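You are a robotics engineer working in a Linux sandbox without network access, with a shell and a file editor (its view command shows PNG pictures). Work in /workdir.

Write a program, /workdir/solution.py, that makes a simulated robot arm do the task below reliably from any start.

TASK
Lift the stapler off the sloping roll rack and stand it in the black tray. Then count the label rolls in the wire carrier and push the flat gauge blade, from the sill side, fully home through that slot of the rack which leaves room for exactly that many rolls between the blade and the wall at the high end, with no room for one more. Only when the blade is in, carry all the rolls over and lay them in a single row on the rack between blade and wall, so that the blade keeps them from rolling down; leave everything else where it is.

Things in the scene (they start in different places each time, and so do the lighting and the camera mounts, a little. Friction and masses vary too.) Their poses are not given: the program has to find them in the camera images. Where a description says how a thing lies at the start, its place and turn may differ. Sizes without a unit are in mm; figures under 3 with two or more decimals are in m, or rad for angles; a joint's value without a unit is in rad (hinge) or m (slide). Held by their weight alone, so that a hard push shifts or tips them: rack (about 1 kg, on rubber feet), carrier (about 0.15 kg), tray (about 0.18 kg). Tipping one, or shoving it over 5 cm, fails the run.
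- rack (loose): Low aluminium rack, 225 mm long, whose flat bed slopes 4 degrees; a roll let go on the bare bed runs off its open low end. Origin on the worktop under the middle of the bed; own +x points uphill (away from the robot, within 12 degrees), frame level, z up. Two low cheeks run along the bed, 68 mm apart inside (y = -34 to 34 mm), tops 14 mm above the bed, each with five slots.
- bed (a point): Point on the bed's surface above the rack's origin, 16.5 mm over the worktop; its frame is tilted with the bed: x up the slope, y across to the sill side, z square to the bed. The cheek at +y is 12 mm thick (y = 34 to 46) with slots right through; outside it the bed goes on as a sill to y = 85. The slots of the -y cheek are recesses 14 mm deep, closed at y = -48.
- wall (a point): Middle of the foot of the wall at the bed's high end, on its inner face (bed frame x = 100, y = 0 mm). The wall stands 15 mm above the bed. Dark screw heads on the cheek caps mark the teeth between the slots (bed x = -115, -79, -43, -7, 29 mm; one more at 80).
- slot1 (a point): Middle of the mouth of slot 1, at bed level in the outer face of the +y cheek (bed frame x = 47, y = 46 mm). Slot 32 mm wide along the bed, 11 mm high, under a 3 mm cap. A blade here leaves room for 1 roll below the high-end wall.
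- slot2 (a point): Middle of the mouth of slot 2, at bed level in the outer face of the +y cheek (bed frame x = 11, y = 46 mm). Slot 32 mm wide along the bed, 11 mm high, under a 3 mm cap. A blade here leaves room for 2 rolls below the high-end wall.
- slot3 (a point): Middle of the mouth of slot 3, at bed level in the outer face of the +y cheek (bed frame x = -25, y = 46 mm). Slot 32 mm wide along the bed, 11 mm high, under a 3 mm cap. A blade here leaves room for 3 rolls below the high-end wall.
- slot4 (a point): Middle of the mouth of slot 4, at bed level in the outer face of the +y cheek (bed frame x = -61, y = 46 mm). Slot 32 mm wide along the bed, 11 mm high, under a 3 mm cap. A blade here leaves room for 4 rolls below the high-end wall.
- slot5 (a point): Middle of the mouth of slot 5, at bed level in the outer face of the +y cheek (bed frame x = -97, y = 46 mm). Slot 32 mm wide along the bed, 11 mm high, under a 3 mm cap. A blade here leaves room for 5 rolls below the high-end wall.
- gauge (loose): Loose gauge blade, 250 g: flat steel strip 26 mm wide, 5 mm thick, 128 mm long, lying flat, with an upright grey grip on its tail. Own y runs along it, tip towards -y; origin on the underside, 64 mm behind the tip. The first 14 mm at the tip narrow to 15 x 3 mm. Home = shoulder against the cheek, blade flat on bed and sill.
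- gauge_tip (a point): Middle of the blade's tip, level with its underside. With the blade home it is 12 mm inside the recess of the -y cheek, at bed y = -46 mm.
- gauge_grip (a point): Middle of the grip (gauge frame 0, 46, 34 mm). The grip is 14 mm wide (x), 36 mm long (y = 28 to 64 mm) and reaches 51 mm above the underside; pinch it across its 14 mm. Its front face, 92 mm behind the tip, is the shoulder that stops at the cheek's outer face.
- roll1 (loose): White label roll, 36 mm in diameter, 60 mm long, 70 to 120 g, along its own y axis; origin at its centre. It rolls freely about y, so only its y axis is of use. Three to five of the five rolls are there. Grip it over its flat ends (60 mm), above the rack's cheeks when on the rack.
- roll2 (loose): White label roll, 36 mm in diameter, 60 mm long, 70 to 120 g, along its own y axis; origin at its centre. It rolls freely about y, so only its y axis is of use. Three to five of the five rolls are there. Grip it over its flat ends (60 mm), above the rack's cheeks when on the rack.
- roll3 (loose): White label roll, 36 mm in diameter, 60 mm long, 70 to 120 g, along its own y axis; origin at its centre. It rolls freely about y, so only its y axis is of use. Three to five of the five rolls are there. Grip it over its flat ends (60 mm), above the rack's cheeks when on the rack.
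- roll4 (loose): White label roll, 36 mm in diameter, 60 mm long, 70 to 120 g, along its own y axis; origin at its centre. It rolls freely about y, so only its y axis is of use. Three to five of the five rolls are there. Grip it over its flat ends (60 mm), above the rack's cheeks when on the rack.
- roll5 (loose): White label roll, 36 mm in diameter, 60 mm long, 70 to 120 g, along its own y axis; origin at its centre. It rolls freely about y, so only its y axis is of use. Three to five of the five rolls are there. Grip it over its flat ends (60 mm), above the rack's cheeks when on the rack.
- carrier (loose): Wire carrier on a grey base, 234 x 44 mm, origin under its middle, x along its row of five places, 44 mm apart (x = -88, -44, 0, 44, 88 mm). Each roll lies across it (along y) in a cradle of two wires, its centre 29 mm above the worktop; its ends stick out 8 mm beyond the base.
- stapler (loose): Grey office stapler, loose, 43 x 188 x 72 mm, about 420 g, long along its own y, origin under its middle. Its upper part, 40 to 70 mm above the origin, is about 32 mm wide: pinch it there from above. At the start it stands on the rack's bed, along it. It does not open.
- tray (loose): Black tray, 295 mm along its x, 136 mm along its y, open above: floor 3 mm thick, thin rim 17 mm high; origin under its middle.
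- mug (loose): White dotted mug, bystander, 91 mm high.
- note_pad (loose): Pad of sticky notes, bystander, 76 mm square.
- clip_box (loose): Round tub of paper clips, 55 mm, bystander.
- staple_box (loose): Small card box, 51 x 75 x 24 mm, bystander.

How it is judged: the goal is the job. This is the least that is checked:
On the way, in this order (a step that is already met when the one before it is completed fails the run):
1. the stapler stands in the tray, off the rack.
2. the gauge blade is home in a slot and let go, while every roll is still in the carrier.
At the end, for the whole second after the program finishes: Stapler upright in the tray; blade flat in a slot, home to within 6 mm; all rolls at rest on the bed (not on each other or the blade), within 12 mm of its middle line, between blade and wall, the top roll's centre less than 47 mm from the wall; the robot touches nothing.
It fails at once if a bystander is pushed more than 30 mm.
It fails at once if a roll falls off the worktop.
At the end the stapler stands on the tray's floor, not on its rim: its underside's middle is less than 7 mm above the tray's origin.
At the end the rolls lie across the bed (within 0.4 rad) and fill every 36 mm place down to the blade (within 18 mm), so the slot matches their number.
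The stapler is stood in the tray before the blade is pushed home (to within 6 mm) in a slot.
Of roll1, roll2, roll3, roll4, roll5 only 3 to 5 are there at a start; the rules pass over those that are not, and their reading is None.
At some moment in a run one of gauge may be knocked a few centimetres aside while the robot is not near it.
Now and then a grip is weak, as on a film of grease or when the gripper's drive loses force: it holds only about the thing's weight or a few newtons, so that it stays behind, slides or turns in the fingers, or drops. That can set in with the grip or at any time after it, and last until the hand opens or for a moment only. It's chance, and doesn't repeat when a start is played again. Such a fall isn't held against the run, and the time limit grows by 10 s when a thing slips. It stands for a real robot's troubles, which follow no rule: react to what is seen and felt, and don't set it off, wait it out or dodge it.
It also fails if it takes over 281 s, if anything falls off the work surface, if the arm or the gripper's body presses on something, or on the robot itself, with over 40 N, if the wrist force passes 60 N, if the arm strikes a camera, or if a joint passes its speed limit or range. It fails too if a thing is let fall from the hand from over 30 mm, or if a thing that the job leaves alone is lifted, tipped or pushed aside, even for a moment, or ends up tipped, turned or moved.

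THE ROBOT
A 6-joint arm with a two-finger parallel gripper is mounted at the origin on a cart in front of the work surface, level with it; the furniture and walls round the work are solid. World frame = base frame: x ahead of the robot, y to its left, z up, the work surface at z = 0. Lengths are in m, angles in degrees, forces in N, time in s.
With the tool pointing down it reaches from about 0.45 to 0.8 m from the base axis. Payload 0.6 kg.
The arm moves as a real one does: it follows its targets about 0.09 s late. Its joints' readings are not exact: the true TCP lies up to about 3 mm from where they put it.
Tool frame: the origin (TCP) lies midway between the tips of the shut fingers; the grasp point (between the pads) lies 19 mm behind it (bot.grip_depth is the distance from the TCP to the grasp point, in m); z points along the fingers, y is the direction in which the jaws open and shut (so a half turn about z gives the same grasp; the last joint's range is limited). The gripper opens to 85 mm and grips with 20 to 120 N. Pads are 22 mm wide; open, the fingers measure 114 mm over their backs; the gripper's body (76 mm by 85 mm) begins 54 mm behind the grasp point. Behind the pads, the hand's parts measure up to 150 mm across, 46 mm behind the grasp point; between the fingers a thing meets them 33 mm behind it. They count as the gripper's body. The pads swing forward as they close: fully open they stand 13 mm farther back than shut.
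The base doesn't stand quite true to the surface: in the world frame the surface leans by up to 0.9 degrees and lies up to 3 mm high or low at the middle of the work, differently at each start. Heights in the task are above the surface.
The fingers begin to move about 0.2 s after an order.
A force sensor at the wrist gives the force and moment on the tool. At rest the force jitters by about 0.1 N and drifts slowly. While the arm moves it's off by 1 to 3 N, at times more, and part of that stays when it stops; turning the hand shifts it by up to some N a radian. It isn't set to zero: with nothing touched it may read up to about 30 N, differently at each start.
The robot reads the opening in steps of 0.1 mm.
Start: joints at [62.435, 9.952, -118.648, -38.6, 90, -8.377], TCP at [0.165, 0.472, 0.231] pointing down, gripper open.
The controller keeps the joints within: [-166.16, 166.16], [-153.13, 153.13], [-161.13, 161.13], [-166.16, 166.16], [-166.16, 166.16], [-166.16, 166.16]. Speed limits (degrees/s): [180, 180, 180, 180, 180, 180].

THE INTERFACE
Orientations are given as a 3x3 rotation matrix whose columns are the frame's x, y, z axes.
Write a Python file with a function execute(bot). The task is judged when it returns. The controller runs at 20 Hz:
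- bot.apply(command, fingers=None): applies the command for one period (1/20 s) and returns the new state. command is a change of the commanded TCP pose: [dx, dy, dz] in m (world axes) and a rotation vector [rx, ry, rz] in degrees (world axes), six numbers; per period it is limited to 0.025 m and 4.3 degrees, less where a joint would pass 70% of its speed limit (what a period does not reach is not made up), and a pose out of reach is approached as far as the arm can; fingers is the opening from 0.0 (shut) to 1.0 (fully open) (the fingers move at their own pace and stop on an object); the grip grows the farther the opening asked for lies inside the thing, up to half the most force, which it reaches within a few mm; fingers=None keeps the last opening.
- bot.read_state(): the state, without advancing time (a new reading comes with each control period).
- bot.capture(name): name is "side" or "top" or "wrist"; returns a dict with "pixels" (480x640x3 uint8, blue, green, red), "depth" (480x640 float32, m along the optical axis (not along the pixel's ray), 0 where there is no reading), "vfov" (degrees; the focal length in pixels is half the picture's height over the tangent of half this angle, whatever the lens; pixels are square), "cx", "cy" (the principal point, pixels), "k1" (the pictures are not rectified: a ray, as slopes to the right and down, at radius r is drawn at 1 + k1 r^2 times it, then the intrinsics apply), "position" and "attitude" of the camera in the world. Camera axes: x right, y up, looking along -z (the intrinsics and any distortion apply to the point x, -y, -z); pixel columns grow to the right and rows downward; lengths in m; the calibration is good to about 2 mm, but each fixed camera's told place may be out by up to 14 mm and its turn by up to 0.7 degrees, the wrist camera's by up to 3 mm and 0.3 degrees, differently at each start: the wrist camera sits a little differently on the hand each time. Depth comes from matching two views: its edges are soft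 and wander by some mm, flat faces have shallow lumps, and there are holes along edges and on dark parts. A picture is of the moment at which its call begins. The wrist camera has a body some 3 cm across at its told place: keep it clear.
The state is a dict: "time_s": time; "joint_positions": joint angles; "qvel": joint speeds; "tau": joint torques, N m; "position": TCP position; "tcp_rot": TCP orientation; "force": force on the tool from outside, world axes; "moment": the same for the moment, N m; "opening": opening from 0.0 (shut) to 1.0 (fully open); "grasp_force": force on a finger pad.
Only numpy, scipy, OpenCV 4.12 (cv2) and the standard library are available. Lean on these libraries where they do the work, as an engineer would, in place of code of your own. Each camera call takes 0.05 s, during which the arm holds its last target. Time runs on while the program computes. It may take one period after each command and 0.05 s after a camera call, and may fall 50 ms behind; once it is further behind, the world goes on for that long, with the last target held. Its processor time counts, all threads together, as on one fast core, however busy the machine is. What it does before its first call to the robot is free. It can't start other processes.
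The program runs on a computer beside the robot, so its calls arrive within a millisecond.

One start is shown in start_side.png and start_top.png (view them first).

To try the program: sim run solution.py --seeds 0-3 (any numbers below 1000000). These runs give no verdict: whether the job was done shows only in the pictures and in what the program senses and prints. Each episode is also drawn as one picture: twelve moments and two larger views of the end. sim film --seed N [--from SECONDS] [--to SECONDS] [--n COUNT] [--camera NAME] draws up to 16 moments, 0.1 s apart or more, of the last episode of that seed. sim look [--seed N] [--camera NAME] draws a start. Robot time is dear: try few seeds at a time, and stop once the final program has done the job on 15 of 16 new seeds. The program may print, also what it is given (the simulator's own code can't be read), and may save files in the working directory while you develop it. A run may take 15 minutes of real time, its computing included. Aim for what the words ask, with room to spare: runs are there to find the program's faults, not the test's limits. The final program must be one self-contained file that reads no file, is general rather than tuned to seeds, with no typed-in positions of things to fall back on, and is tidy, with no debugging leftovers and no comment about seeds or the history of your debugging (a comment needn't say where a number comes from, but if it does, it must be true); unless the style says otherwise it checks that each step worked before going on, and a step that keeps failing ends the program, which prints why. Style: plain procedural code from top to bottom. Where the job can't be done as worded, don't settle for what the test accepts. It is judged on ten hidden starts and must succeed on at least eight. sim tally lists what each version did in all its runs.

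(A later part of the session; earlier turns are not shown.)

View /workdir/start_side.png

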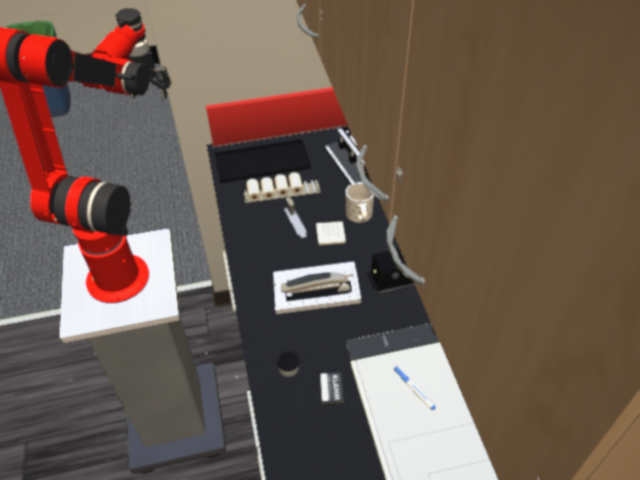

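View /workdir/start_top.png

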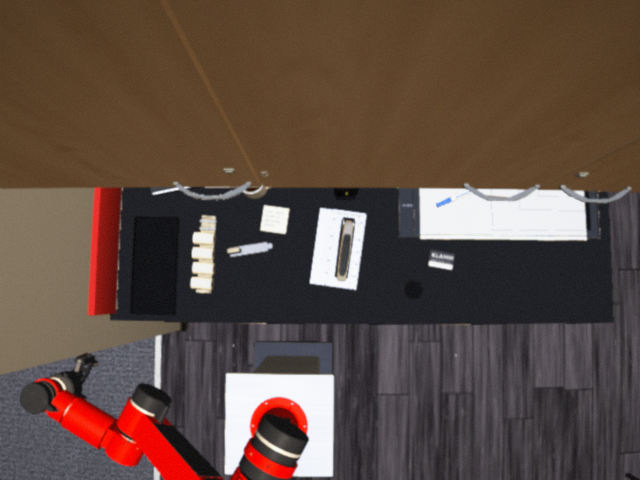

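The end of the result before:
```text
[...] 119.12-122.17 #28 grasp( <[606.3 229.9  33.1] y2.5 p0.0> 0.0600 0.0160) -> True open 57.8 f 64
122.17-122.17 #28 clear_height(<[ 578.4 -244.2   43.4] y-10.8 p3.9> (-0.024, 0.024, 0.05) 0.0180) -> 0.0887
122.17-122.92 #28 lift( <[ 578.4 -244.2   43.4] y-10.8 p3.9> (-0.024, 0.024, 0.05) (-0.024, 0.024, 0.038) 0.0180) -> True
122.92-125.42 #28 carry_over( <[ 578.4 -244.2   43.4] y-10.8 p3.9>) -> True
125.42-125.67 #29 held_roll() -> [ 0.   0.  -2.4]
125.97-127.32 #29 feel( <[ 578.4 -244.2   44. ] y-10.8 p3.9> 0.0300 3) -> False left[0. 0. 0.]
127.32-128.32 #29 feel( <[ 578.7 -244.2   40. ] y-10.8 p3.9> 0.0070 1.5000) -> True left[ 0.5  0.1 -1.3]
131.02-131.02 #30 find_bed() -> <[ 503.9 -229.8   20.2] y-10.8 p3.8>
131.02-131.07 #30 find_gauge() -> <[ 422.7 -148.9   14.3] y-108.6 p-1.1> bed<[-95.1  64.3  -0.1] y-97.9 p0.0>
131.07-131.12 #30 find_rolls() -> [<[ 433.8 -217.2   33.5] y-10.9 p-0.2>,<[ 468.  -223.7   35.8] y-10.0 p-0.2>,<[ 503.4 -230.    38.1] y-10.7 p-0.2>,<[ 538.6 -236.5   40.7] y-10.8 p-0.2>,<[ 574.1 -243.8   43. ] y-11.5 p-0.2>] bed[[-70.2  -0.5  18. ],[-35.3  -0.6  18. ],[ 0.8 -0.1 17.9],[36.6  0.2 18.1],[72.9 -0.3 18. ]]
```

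View /workdir/pics/film_14_0.png

```bash
cd /workdir; ls -la data; wc -l solution.py; sim tally
```

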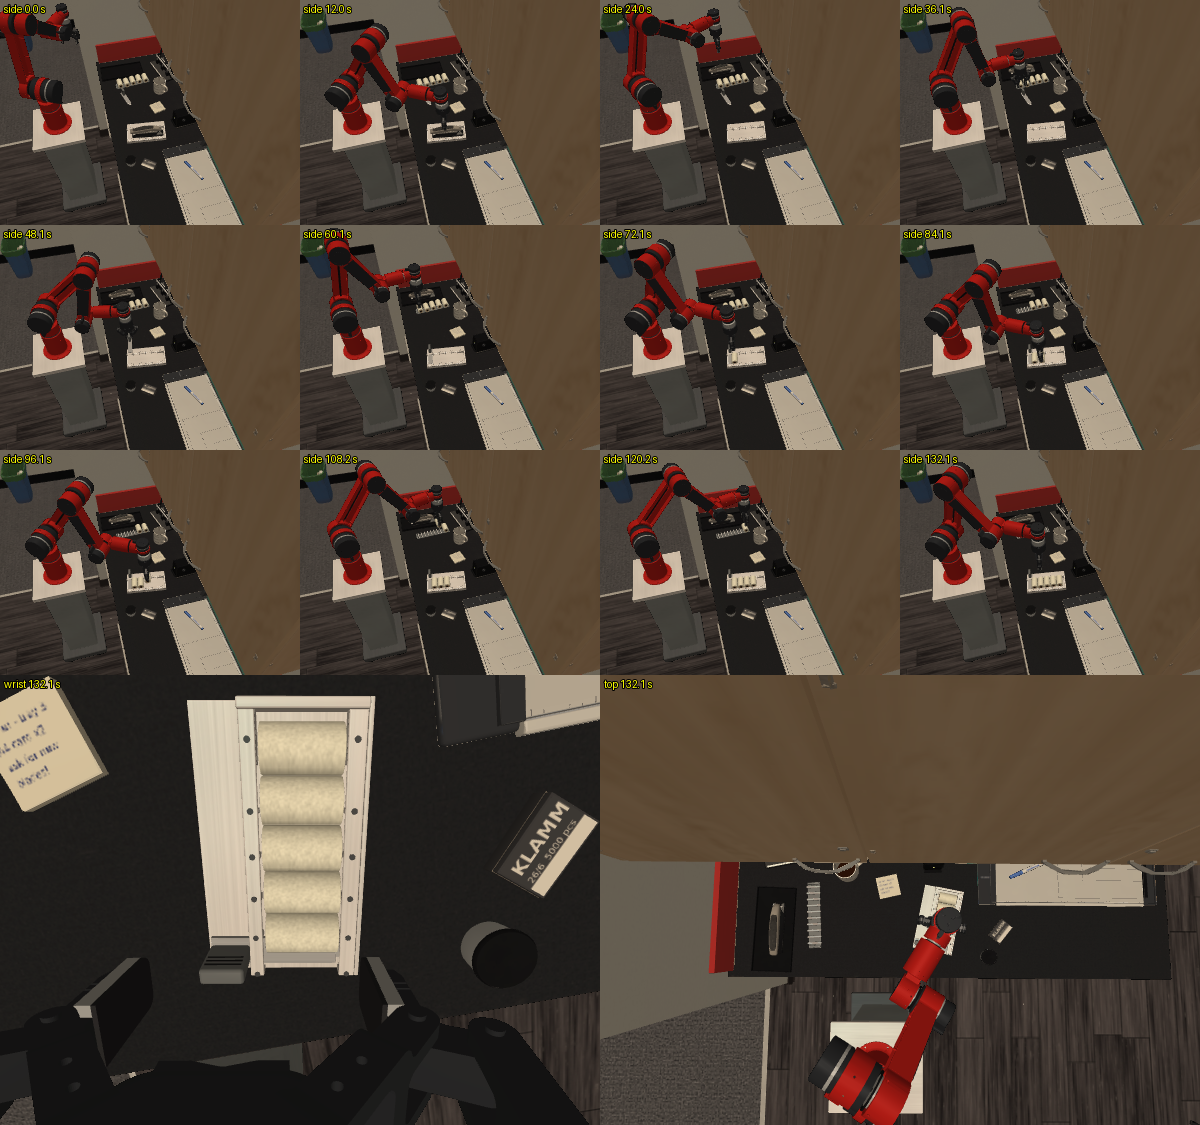

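```text
total 215476
drwxr-xr-x 2 agent agent     4096 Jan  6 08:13 .
drwxr-xr-x 4 agent agent     4096 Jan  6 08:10 ..
-rw-r--r-- 1 agent agent  6453019 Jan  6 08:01 d0_1799222464043.pkl
-rw-r--r-- 1 agent agent  6453019 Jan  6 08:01 d0_1799222464097.pkl
-rw-r--r-- 1 agent agent  6453019 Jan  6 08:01 d0_1799222464276.pkl
-rw-r--r-- 1 agent agent  6453019 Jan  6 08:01 d0_1799222464290.pkl
-rw-r--r-- 1 agent agent  6453019 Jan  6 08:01 d0_1799222472875.pkl
-rw-r--r-- 1 agent agent  6453019 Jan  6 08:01 d0_1799222473255.pkl
-rw-r--r-- 1 agent agent  6453019 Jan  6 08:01 d0_1799222473324.pkl
-rw-r--r-- 1 agent agent  6453019 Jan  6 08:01 d0_1799222473814.pkl
-rw-r--r-- 1 agent agent 67108864 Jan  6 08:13 r_23231358.pkl
-rw-r--r-- 1 agent agent    10482 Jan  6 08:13 r_23231358.txt
-rw-r--r-- 1 agent agent 28218359 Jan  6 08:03 s_1799222614659.pkl
-rw-r--r-- 1 agent agent 28218359 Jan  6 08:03 s_1799222616101.pkl
-rw-r--r-- 1 agent agent 28218359 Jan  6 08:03 s_1799222616407.pkl
-rw-r--r-- 1 agent agent  8605389 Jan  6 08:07 t_1799222868374.pkl
-rw-r--r-- 1 agent agent  8605389 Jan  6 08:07 t_1799222869007.pkl
771 solution.py
version 1, dump.py: 8 runs, on seeds 0-7; peak wrist force 0 N, highest fall 0 mm, largest shift of a thing to be left alone 0 mm
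version 2, survey.py: 3 runs, on seeds 0-2; peak wrist force 2 N, highest fall 0 mm, largest shift of a thing to be left alone 0 mm
version 3, touch.py: 2 runs, on seeds 0-1; peak wrist force 19 N, highest fall 0 mm, largest shift of a thing to be left alone 0 mm
version 4, dev.py: 1 runs, on seeds 0; peak wrist force 5 N, highest fall 0 mm, largest shift of a thing to be left alone 0 mm
The program as it stands hasn't run.
```

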